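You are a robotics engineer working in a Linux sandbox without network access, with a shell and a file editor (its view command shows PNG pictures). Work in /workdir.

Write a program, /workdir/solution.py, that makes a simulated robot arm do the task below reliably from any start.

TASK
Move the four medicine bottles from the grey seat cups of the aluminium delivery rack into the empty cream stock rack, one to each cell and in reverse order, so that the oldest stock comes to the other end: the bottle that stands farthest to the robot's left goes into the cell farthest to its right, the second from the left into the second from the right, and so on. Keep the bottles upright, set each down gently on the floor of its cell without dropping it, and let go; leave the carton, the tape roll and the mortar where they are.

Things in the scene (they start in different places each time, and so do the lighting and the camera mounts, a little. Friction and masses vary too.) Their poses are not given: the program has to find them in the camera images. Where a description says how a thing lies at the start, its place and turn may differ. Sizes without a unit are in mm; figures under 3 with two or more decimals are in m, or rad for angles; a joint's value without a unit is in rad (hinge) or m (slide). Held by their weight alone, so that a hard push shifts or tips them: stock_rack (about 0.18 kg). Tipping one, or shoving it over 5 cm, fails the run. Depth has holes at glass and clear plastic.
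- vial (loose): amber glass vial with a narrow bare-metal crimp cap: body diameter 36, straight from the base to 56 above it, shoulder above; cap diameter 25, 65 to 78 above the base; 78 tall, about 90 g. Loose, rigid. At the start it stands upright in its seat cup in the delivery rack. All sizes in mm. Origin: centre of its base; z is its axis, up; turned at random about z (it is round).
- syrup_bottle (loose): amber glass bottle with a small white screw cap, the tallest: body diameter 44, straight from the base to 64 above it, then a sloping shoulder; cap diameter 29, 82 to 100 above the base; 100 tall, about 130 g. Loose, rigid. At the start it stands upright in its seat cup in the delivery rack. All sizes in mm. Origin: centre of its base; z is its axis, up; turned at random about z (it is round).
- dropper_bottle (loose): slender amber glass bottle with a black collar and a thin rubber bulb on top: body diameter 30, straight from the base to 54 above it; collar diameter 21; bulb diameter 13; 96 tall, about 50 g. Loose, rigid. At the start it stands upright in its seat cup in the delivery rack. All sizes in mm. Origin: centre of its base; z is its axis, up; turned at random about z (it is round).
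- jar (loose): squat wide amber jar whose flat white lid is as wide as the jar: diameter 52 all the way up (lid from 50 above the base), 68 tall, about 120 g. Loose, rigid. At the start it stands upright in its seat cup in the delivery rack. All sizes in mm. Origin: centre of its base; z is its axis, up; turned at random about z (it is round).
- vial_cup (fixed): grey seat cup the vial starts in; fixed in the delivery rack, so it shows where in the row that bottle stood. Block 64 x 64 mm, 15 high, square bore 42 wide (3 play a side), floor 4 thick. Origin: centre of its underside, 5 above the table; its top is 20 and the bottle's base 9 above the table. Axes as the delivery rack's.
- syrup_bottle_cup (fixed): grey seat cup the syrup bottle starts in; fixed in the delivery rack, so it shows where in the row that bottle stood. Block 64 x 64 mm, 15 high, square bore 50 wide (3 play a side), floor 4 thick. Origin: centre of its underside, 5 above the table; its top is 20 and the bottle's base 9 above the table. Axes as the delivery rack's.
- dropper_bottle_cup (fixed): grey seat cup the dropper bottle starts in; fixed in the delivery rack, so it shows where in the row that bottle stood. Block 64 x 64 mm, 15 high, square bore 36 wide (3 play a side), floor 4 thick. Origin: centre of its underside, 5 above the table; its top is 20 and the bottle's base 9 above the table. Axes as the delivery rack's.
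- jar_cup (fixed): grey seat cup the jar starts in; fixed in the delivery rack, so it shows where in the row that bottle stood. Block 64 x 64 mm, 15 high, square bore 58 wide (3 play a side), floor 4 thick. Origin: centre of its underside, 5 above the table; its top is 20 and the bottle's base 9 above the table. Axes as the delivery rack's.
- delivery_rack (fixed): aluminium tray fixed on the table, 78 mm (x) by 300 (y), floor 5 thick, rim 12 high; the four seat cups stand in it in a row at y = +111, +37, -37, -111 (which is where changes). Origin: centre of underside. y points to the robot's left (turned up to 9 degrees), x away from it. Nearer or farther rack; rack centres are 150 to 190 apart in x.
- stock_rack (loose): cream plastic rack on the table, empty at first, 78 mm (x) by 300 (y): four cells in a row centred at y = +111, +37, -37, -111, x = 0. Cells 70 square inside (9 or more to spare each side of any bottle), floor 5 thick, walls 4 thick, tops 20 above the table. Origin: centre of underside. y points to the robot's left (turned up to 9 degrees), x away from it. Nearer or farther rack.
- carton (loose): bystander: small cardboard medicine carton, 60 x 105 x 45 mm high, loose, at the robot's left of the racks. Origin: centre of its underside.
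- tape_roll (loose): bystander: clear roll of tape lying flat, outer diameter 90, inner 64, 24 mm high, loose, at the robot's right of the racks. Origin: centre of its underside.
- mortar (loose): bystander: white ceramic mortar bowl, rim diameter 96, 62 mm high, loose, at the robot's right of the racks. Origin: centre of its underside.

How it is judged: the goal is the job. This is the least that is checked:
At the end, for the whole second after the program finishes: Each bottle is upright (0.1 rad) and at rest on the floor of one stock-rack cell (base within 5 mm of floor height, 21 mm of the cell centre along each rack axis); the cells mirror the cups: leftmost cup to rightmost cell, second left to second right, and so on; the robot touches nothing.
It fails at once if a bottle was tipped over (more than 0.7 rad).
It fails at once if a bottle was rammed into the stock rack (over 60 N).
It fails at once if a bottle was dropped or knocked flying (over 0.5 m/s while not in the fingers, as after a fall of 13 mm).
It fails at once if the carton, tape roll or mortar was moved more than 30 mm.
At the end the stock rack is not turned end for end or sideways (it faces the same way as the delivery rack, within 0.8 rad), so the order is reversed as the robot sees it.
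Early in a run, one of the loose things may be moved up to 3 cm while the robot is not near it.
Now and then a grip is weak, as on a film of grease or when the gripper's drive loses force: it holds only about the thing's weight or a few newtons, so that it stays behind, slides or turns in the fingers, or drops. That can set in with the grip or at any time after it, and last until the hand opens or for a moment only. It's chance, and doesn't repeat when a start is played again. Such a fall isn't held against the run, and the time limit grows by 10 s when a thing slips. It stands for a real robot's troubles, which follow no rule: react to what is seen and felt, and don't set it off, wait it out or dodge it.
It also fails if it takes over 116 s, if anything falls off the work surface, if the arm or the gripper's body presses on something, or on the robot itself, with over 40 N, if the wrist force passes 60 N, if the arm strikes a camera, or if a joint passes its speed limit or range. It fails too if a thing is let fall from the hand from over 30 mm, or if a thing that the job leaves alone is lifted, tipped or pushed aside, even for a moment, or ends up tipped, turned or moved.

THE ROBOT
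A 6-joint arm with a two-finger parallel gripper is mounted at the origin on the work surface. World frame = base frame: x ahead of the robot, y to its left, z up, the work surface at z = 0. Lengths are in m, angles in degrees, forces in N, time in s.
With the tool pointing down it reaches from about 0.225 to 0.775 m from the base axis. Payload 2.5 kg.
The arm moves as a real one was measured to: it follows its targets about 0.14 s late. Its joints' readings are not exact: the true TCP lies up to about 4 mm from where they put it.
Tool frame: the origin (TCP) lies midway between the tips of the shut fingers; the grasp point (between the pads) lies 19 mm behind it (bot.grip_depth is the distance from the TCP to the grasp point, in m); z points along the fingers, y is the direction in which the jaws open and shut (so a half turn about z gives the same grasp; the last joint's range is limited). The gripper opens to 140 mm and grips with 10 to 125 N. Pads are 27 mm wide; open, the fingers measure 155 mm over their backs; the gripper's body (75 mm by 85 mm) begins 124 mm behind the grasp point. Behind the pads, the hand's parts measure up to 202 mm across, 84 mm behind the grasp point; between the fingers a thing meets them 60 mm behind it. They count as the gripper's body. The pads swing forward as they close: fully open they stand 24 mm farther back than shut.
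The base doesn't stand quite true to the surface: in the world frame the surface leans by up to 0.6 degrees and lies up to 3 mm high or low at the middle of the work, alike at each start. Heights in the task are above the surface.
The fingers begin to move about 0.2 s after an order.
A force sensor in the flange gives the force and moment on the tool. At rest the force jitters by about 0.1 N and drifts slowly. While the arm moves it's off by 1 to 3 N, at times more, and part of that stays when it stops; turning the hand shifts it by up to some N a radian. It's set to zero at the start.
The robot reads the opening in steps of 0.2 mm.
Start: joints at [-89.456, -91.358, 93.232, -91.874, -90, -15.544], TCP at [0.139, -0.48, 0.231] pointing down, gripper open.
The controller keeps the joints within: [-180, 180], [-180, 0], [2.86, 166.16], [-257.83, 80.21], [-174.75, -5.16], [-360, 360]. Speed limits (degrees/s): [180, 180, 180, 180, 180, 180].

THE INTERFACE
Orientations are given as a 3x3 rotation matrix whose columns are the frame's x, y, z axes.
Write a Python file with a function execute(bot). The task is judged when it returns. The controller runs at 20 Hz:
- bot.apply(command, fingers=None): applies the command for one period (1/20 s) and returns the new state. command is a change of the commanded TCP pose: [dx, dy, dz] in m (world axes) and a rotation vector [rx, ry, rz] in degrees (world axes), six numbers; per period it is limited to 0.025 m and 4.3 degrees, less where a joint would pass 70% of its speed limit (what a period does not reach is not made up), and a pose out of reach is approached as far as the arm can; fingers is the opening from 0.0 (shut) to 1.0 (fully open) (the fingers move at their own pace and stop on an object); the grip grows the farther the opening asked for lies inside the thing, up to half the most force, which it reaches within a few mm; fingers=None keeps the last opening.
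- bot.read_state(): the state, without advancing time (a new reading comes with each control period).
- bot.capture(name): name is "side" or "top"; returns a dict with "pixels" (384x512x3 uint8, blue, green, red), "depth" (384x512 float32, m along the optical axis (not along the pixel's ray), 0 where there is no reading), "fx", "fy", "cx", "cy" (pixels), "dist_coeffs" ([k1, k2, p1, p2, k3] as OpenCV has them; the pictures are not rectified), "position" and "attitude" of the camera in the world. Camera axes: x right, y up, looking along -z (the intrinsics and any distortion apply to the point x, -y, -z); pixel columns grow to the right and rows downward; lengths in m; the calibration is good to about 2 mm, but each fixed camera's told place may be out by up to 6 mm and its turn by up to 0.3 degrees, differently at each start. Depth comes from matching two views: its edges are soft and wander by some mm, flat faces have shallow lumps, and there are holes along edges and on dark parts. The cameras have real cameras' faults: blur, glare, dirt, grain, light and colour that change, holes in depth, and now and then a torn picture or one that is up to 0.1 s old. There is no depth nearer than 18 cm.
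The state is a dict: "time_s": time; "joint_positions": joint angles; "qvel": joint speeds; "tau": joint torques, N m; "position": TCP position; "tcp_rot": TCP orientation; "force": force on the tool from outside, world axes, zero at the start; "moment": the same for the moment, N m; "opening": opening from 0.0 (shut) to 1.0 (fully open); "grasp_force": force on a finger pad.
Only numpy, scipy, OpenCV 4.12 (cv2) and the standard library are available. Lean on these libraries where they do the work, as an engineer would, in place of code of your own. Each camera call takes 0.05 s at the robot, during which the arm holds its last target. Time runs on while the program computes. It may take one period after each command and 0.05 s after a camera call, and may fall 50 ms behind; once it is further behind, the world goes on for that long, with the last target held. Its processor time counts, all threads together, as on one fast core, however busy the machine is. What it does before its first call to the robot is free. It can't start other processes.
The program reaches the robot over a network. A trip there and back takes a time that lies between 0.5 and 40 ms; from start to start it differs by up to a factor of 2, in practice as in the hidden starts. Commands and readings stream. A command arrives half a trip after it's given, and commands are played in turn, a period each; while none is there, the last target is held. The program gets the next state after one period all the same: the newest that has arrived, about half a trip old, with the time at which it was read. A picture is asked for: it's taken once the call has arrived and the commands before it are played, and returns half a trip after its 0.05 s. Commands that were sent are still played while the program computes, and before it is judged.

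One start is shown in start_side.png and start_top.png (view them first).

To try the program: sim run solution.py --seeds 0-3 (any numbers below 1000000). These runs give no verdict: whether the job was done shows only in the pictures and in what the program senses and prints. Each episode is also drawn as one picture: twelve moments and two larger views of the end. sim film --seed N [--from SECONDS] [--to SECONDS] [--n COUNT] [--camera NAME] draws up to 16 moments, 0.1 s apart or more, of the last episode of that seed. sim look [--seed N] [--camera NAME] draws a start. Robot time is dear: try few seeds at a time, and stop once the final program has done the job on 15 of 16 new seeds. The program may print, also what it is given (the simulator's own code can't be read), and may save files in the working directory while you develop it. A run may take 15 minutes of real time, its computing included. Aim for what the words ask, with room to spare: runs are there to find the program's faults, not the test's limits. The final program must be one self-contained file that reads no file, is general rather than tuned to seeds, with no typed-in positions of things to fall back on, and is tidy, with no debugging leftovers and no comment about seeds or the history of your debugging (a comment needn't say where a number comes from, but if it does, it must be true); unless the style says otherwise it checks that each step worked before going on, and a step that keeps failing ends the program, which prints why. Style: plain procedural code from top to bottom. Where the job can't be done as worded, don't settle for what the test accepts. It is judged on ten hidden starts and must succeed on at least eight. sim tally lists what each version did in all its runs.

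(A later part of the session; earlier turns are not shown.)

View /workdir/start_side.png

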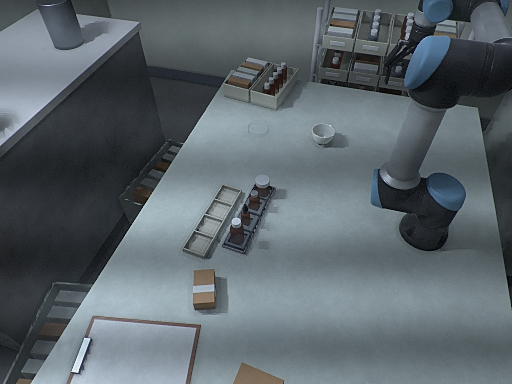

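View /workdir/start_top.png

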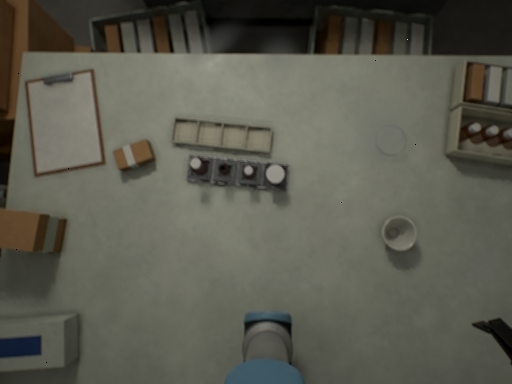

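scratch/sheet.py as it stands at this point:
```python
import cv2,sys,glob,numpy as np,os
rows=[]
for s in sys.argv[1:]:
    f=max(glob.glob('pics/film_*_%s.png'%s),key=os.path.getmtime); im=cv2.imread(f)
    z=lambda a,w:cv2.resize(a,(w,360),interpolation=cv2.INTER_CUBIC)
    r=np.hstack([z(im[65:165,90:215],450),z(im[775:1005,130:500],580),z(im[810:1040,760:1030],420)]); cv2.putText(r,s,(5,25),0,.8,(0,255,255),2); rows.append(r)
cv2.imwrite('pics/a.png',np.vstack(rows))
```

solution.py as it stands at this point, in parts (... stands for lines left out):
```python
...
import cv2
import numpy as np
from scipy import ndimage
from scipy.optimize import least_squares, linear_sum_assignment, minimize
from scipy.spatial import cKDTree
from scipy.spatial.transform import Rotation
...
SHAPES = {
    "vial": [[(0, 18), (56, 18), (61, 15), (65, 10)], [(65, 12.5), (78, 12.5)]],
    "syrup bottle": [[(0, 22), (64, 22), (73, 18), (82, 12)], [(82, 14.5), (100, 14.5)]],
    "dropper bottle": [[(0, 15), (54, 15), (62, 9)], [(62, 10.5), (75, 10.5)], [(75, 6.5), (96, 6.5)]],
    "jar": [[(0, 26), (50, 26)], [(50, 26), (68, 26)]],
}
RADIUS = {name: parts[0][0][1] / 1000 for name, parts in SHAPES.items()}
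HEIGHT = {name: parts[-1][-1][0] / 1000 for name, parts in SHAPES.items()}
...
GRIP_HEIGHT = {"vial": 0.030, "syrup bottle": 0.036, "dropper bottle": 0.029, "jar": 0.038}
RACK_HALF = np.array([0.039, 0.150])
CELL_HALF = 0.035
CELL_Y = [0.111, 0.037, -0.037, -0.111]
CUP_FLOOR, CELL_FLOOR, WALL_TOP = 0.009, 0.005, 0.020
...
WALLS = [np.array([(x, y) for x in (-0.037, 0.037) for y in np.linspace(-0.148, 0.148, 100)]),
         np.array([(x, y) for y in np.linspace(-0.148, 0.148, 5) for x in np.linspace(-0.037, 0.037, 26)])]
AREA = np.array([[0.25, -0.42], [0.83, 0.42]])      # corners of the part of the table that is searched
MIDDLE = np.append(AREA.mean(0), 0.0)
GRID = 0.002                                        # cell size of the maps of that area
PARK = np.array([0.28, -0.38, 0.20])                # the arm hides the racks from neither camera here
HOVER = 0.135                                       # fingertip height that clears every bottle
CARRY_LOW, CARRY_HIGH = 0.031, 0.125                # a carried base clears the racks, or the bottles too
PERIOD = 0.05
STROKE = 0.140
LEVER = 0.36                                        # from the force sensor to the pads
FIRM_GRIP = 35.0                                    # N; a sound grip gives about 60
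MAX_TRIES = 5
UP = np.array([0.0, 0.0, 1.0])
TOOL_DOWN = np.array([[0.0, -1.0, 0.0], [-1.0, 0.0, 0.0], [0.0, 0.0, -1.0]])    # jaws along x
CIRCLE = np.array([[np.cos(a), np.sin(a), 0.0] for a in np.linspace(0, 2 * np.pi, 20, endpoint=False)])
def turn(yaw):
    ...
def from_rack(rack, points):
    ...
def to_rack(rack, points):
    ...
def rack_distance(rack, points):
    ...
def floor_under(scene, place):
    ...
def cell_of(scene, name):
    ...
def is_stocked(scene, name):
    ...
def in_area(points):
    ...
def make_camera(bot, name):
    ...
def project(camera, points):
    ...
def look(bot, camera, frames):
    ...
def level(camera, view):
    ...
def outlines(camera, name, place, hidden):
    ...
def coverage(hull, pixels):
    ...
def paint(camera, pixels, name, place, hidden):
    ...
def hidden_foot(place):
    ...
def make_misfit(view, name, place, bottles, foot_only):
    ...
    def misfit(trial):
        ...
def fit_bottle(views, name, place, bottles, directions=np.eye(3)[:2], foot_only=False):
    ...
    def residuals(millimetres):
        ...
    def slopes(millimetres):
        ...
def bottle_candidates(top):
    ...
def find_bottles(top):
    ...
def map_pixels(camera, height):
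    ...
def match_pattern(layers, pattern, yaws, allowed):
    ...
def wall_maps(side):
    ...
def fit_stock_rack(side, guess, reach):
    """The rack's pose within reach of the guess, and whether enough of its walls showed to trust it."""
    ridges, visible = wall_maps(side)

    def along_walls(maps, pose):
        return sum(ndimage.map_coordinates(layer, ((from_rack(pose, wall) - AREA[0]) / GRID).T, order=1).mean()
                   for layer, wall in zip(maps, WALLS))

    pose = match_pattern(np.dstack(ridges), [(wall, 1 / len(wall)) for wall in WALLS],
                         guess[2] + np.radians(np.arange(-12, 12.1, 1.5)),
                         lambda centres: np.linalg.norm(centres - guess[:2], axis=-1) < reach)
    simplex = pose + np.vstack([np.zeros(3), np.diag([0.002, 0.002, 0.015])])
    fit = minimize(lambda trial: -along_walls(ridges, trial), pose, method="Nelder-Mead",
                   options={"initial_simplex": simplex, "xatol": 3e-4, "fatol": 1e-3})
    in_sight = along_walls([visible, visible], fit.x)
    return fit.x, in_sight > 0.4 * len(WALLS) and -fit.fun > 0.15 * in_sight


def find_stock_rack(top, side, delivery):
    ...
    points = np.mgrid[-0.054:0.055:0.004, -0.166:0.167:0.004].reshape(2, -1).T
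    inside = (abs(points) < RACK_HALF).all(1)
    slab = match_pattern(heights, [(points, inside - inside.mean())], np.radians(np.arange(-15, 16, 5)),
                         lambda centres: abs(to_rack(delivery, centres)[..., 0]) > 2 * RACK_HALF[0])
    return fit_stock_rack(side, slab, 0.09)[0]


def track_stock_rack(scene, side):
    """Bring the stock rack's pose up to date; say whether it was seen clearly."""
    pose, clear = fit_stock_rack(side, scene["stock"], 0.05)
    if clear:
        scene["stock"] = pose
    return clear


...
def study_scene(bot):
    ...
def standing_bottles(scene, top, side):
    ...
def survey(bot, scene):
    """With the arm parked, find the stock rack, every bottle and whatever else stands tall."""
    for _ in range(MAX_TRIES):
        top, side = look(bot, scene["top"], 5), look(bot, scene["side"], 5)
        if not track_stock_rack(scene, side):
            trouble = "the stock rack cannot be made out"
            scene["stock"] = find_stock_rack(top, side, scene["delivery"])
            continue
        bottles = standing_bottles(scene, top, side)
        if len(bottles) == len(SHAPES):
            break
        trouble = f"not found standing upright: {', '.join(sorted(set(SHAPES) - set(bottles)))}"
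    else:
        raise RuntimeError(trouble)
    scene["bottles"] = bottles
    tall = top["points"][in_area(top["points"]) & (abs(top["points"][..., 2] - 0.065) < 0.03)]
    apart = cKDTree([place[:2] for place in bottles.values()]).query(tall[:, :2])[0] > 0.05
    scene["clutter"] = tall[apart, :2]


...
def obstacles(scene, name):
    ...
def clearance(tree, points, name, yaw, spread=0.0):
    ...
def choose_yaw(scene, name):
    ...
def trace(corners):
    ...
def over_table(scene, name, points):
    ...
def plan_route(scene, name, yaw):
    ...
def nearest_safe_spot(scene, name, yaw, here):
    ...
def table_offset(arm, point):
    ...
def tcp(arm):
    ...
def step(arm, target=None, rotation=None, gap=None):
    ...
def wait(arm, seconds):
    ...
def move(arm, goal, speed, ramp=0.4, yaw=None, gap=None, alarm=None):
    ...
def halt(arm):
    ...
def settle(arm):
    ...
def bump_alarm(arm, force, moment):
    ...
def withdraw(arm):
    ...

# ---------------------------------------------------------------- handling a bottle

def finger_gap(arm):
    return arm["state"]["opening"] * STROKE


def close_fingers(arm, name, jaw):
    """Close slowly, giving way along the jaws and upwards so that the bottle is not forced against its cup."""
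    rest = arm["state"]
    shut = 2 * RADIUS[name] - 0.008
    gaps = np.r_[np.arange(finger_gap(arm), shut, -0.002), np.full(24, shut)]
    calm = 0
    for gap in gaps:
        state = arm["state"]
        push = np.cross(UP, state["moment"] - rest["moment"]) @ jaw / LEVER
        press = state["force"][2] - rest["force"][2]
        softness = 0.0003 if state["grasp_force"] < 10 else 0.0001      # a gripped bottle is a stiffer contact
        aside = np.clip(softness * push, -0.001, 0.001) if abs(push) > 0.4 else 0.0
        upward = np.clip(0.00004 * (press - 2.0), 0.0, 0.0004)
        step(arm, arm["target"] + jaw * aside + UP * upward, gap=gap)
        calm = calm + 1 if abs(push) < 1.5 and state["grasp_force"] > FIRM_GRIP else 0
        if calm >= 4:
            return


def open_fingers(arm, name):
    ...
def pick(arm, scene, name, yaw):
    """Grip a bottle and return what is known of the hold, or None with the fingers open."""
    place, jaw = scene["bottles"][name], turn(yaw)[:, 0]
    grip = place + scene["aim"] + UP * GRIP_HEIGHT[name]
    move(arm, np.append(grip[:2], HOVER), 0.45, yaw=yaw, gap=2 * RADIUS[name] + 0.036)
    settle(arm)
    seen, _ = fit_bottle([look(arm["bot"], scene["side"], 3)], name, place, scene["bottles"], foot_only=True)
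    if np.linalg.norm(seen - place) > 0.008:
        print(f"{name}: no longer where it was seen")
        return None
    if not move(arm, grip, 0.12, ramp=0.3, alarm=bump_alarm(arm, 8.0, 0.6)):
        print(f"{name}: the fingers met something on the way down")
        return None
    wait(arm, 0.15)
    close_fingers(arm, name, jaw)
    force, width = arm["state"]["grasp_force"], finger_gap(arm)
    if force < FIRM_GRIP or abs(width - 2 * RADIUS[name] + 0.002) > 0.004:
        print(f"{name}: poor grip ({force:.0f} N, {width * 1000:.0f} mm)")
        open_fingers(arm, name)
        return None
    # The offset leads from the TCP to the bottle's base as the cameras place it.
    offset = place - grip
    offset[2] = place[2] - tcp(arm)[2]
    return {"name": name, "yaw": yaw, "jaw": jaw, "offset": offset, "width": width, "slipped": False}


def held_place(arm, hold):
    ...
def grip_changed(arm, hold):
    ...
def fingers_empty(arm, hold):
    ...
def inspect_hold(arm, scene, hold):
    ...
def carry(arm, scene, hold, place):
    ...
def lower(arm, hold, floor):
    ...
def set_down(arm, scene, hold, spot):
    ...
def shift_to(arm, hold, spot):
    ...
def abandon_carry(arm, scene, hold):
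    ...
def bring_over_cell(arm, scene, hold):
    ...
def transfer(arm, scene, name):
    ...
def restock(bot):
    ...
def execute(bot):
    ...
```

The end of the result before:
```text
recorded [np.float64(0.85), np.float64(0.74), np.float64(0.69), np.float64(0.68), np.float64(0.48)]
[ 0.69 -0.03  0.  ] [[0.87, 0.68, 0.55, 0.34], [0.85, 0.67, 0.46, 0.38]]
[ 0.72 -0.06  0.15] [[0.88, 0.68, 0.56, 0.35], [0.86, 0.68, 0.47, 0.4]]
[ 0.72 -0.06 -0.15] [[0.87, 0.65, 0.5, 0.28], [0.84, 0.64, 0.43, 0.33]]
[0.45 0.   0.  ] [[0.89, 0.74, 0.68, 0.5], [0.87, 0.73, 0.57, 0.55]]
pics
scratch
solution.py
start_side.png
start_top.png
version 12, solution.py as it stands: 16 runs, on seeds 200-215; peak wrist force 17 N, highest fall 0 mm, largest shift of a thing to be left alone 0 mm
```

```bash
cd /workdir; python3 - <<'E'
exec(open('scratch/ed.py').read())
rep('''and whether enough of its walls showed to trust it."""''','''and the share of its walls in sight (0 if they do not fit)."""''')
rep('''    return fit.x, in_sight > 0.4 * len(WALLS) and -fit.fun > 0.15 * in_sight
''','''    return fit.x, in_sight / len(WALLS) if -fit.fun > 0.15 * in_sight else 0.0
''')
between("def track_stock_rack","\n\n# ----",'''def track_stock_rack(scene, side, least_in_sight):
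    """Bring the stock rack's pose up to date if enough of it is in sight; say whether it was."""
    pose, in_sight = fit_stock_rack(side, scene["stock"], 0.05)
    if in_sight > least_in_sight:
        scene["stock"] = pose
    return in_sight > least_in_sight
''')
rep("        if not track_stock_rack(scene, side):\n","        if not track_stock_rack(scene, side, 0.2):      # four bottles can hide two thirds of the walls\n")
rep("    track_stock_rack(scene, side)\n","    track_stock_rack(scene, side, 0.4)\n")
between("    close_fingers(arm, name, jaw)\n    force","    # The offset leads",'''    for _ in range(2):
        close_fingers(arm, name, jaw)
        force, width = arm["state"]["grasp_force"], finger_gap(arm)
        if force > FIRM_GRIP and abs(width - 2 * RADIUS[name] + 0.002) < 0.004:
            break
        print(f"{name}: poor grip ({force:.0f} N, {width * 1000:.0f} mm)")
        open_fingers(arm, name)
    else:
        return None
''')
save()
E
awk 'length>120' solution.py; sim run solution.py --seeds 215 | grep -v -e drawn -e printed;  sim run solution.py --seeds 300-307 | grep -v -e drawn -e printed; python3 scratch/sheet.py 300 301 302 303; cp pics/a.png pics/b.png; python3 scratch/sheet.py 304 305 306 307
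```

View /workdir/pics/b.png

View /workdir/pics/a.png

```text
seed 215: ran (72.26 s, 4.47 s of it while the program computed)
  peaks (forces smoothed over 0.04 s; joint_speed as a share of its limit): {'wrist_N': 6.92, 'joint_speed': 0.39}
    vial: poor grip (14 N, 35 mm)
    Done: all four bottles stand in their cells, in reverse order.
1 run
seed 300: ran (93.36 s, 5.37 s of it while the program computed)
  peaks (forces smoothed over 0.04 s; joint_speed as a share of its limit): {'wrist_N': 6.79, 'joint_speed': 0.44}
    dropper bottle: slipped or bumped, setting it down
    dropper bottle: poor grip (13 N, 29 mm)
    Done: all four bottles stand in their cells, in reverse order.
seed 301: ran (77.91 s, 3.36 s of it while the program computed)
  peaks (forces smoothed over 0.04 s; joint_speed as a share of its limit): {'wrist_N': 10.2, 'joint_speed': 0.41}
    syrup bottle: poor grip (14 N, 43 mm)
    jar: poor grip (8 N, 52 mm)
    Done: all four bottles stand in their cells, in reverse order.
seed 302: ran (96.12 s, 4.44 s of it while the program computed)
  peaks (forces smoothed over 0.04 s; joint_speed as a share of its limit): {'wrist_N': 4.91, 'joint_speed': 0.38}
    syrup bottle: slipped or bumped, setting it down
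    dropper bottle: poor grip (14 N, 29 mm)
    dropper bottle: poor grip (14 N, 29 mm)
    Done: all four bottles stand in their cells, in reverse order.
seed 303: ran (67.78 s, 3.7 s of it while the program computed)
  peaks (forces smoothed over 0.04 s; joint_speed as a share of its limit): {'wrist_N': 10.34, 'joint_speed': 0.39}
    Done: all four bottles stand in their cells, in reverse order.
seed 304: ran (75.87 s, 4.97 s of it while the program computed)
  peaks (forces smoothed over 0.04 s; joint_speed as a share of its limit): {'wrist_N': 8.78, 'joint_speed': 0.48}
    Done: all four bottles stand in their cells, in reverse order.
seed 305: ran (78.11 s, 5.62 s of it while the program computed)
  peaks (forces smoothed over 0.04 s; joint_speed as a share of its limit): {'wrist_N': 9.17, 'joint_speed': 0.38}
    Done: all four bottles stand in their cells, in reverse order.
seed 306: ran (84.83 s, 5.27 s of it while the program computed)
  peaks (forces smoothed over 0.04 s; joint_speed as a share of its limit): {'wrist_N': 8.99, 'joint_speed': 0.42}
    syrup bottle: slipped or bumped, setting it down
    Done: all four bottles stand in their cells, in reverse order.
seed 307: ran (71.18 s, 4.48 s of it while the program computed)
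  peaks (forces smoothed over 0.04 s; joint_speed as a share of its limit): {'wrist_N': 7.28, 'joint_speed': 0.44}
    jar: poor grip (12 N, 51 mm)
    Done: all four bottles stand in their cells, in reverse order.
8 run
```

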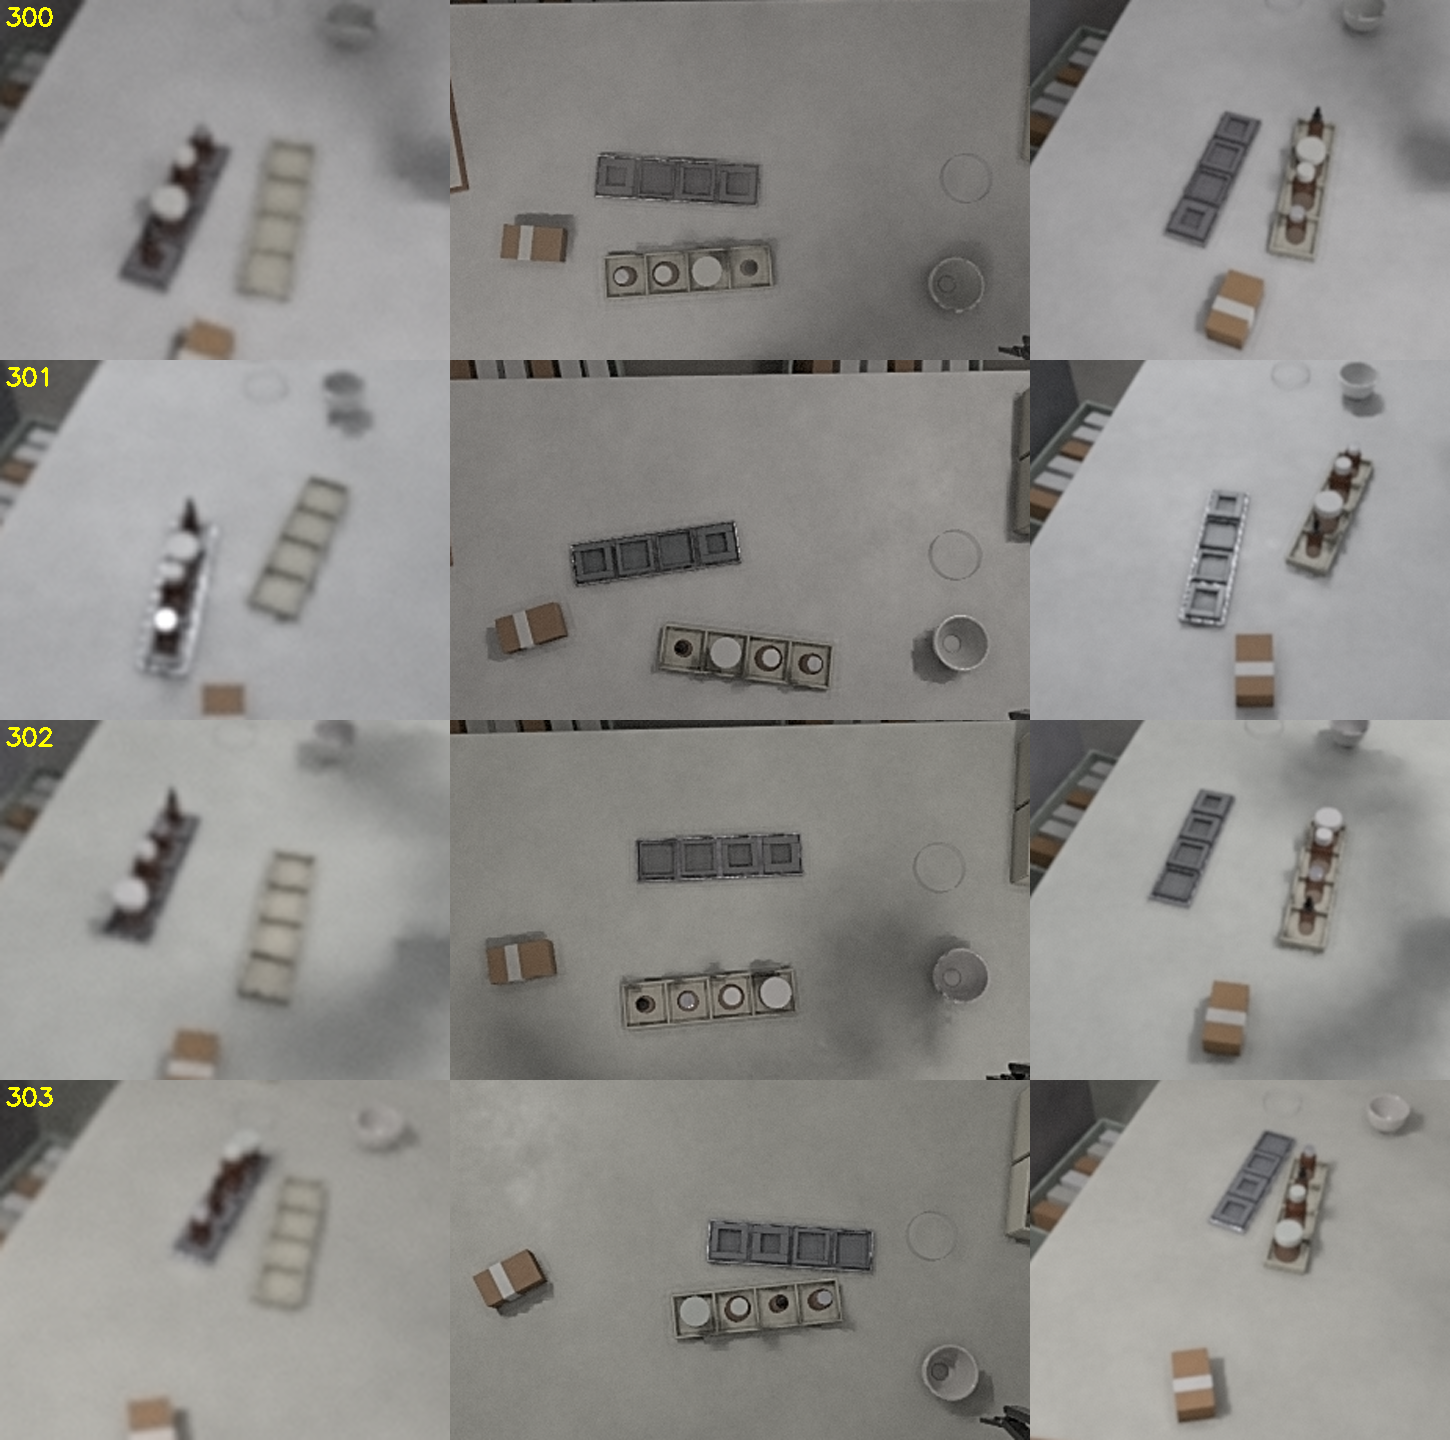

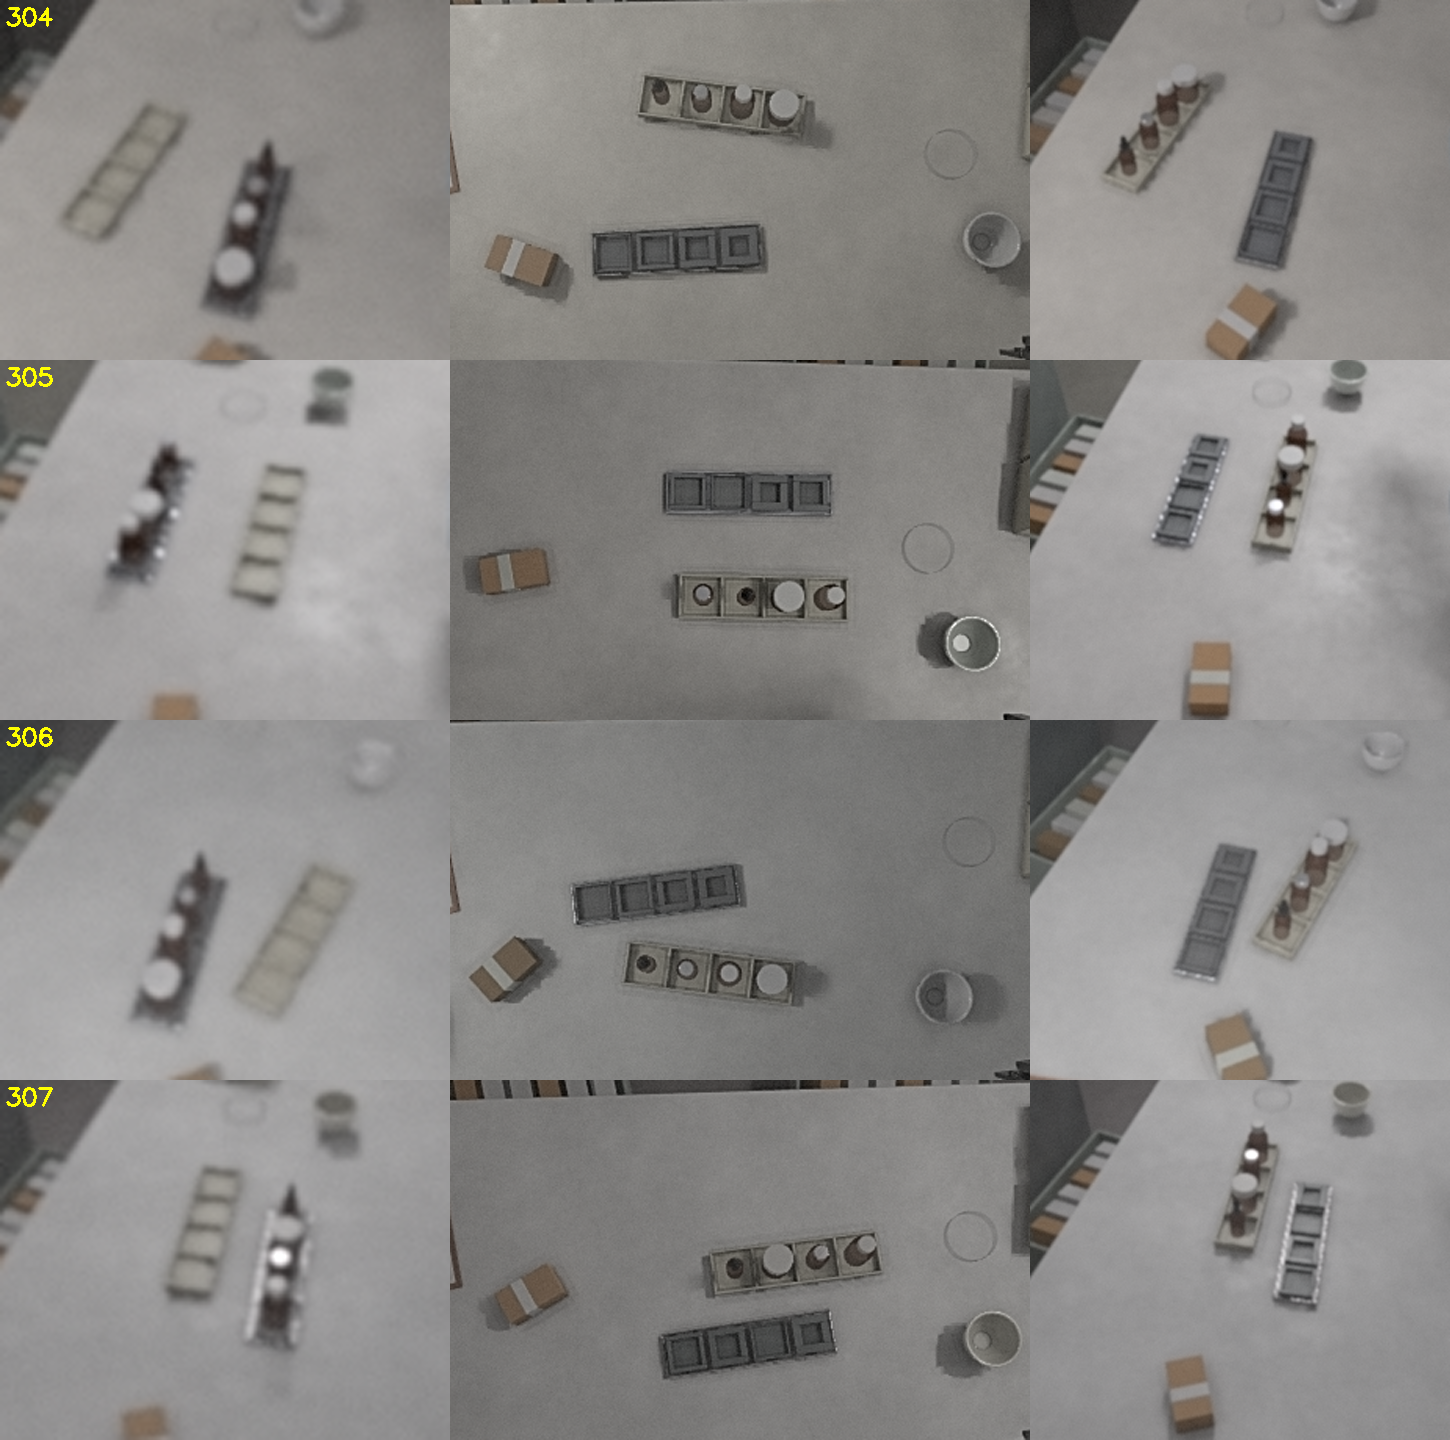

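```bash
cd /workdir; sim run solution.py --seeds 308-315 | grep -v -e drawn -e printed; python3 scratch/sheet.py 308 309 310 311; cp pics/a.png pics/b.png; python3 scratch/sheet.py 312 313 314 315; sim tally | tail -2
```

View /workdir/pics/b.png

View /workdir/pics/a.png

```text
seed 308: ran (71.84 s, 4.69 s of it while the program computed)
  peaks (forces smoothed over 0.04 s; joint_speed as a share of its limit): {'wrist_N': 12.83, 'joint_speed': 0.39}
    dropper bottle: poor grip (13 N, 29 mm)
    syrup bottle: poor grip (15 N, 43 mm)
    Done: all four bottles stand in their cells, in reverse order.
seed 309: ran (71.35 s, 5.24 s of it while the program computed)
  peaks (forces smoothed over 0.04 s; joint_speed as a share of its limit): {'wrist_N': 6.77, 'joint_speed': 0.42}
    Done: all four bottles stand in their cells, in reverse order.
seed 310: ran (77.05 s, 5.1 s of it while the program computed)
  peaks (forces smoothed over 0.04 s; joint_speed as a share of its limit): {'wrist_N': 7.89, 'joint_speed': 0.48}
    Done: all four bottles stand in their cells, in reverse order.
seed 311: ran (79.13 s, 5.56 s of it while the program computed)
  peaks (forces smoothed over 0.04 s; joint_speed as a share of its limit): {'wrist_N': 8.68, 'joint_speed': 0.47}
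    Done: all four bottles stand in their cells, in reverse order.
seed 312: ran (73.13 s, 4.34 s of it while the program computed)
  peaks (forces smoothed over 0.04 s; joint_speed as a share of its limit): {'wrist_N': 8.57, 'joint_speed': 0.49}
    Done: all four bottles stand in their cells, in reverse order.
seed 313: ran (73.14 s, 4.96 s of it while the program computed)
  peaks (forces smoothed over 0.04 s; joint_speed as a share of its limit): {'wrist_N': 6.61, 'joint_speed': 0.42}
    jar: poor grip (27 N, 51 mm)
    Done: all four bottles stand in their cells, in reverse order.
seed 314: ran (69.68 s, 5.13 s of it while the program computed)
  peaks (forces smoothed over 0.04 s; joint_speed as a share of its limit): {'wrist_N': 6.11, 'joint_speed': 0.37}
    Done: all four bottles stand in their cells, in reverse order.
seed 315: ran (88.03 s, 6.21 s of it while the program computed)
  peaks (forces smoothed over 0.04 s; joint_speed as a share of its limit): {'wrist_N': 15.69, 'joint_speed': 0.43}
    jar: slipped or bumped, setting it down
    Done: all four bottles stand in their cells, in reverse order.
8 run
version 12, solution.py: 16 runs, on seeds 200-215; peak wrist force 17 N, highest fall 0 mm, largest shift of a thing to be left alone 0 mm
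version 13, solution.py as it stands: 17 runs, on seeds 215,300-315; peak wrist force 16 N, highest fall 0 mm, largest shift of a thing to be left alone 0 mm
```

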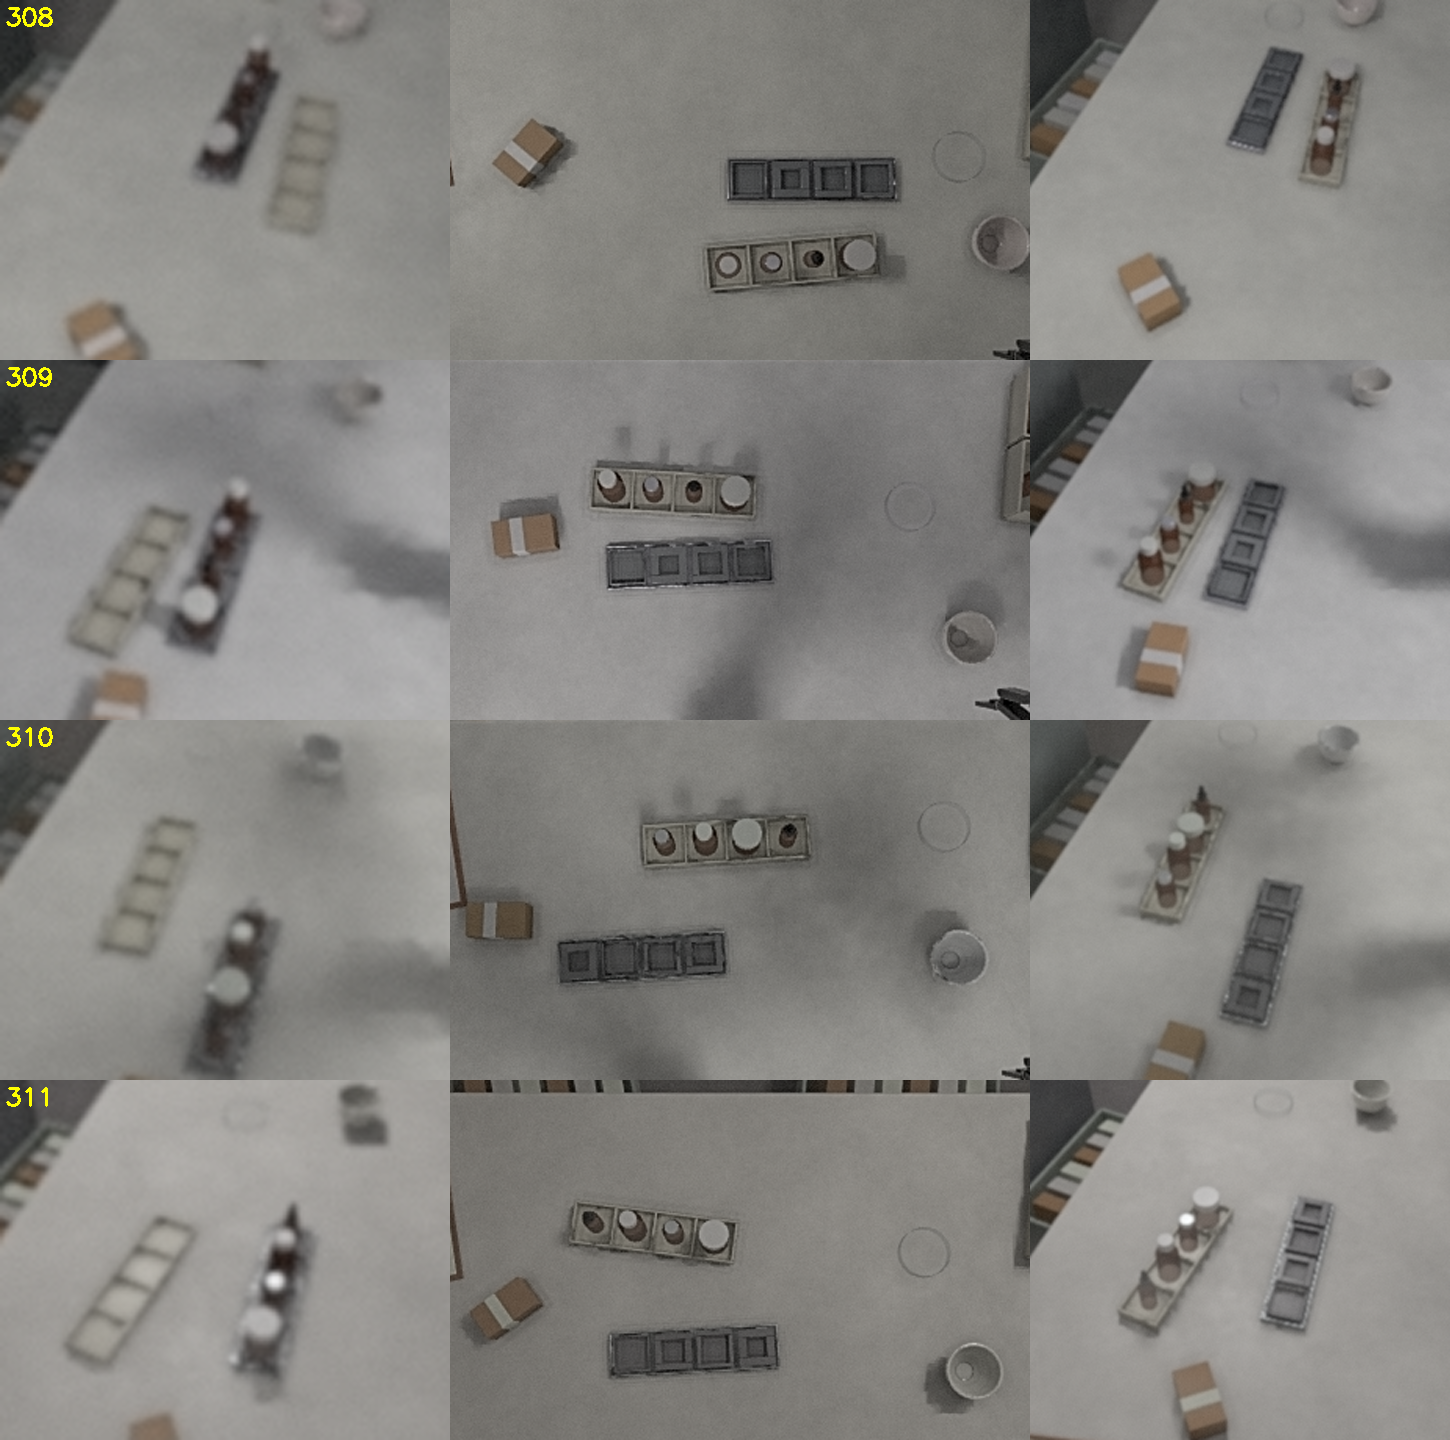

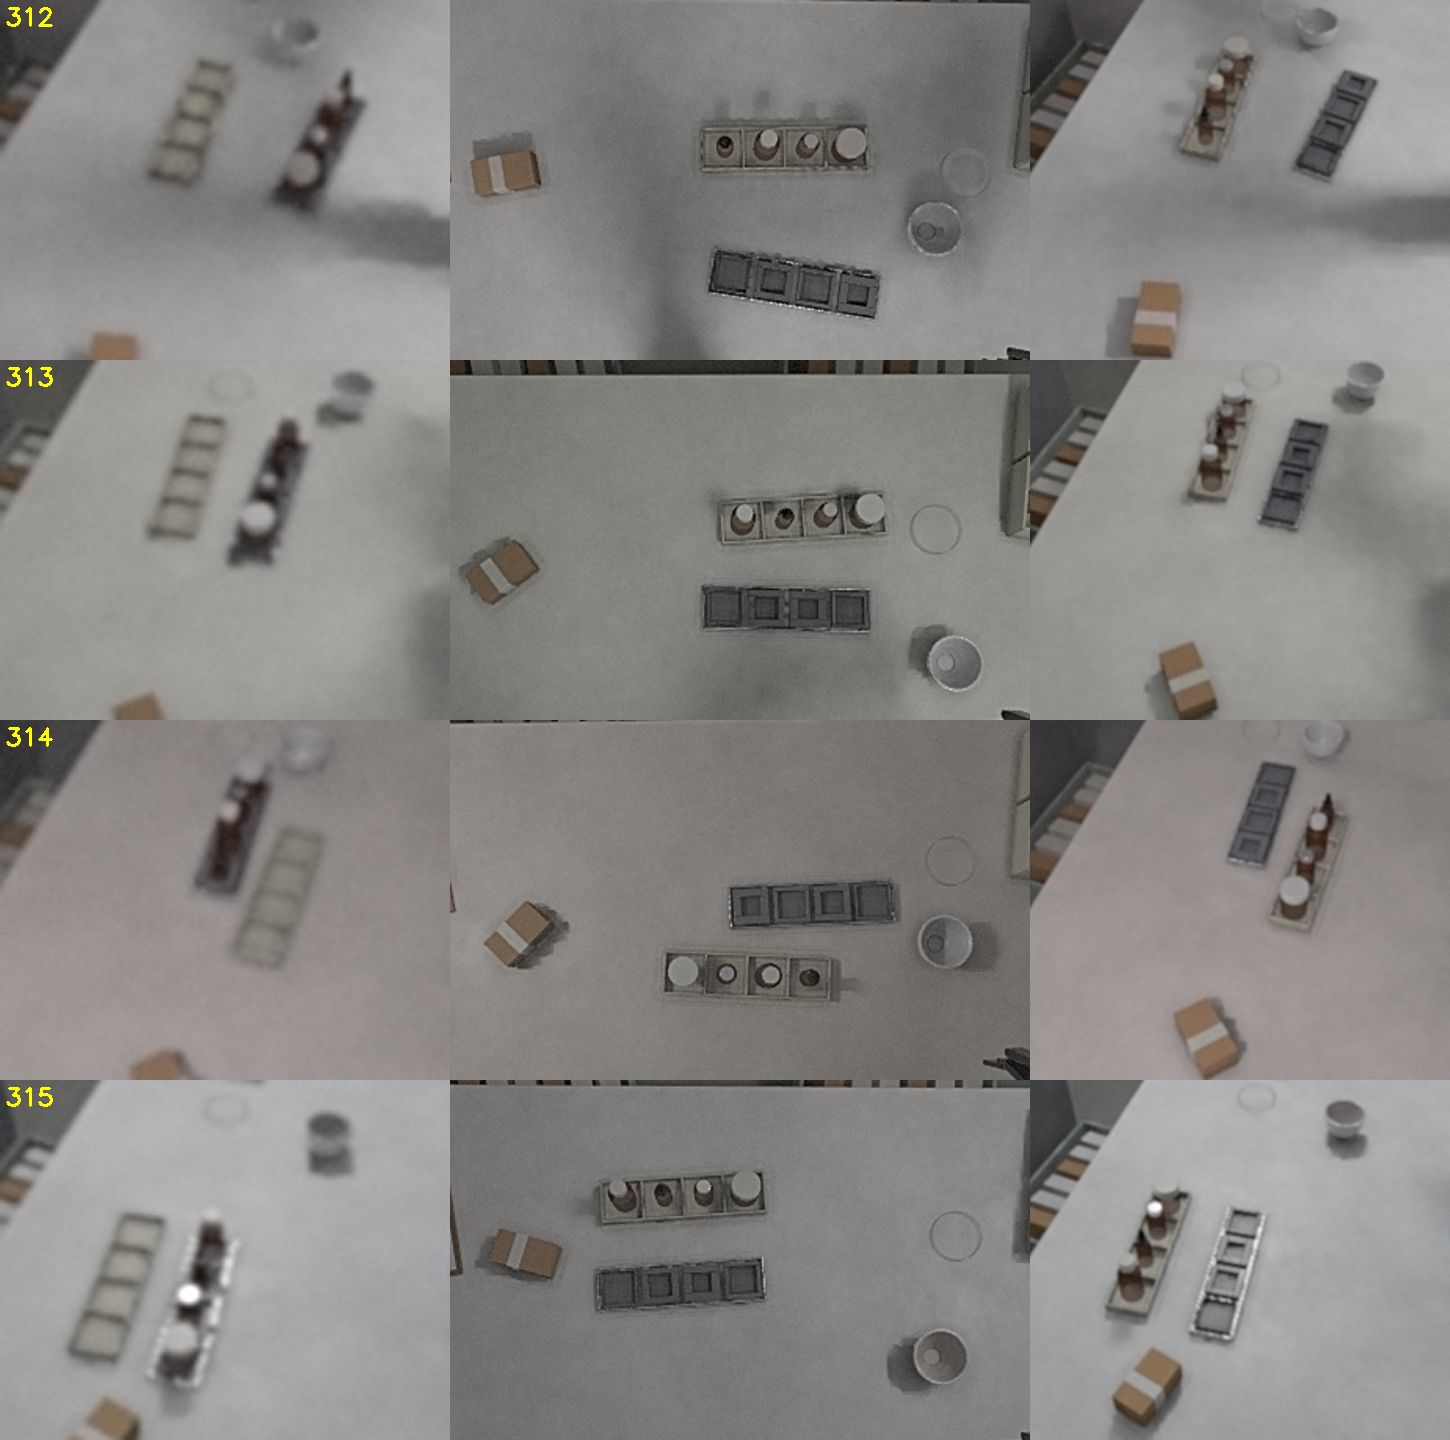

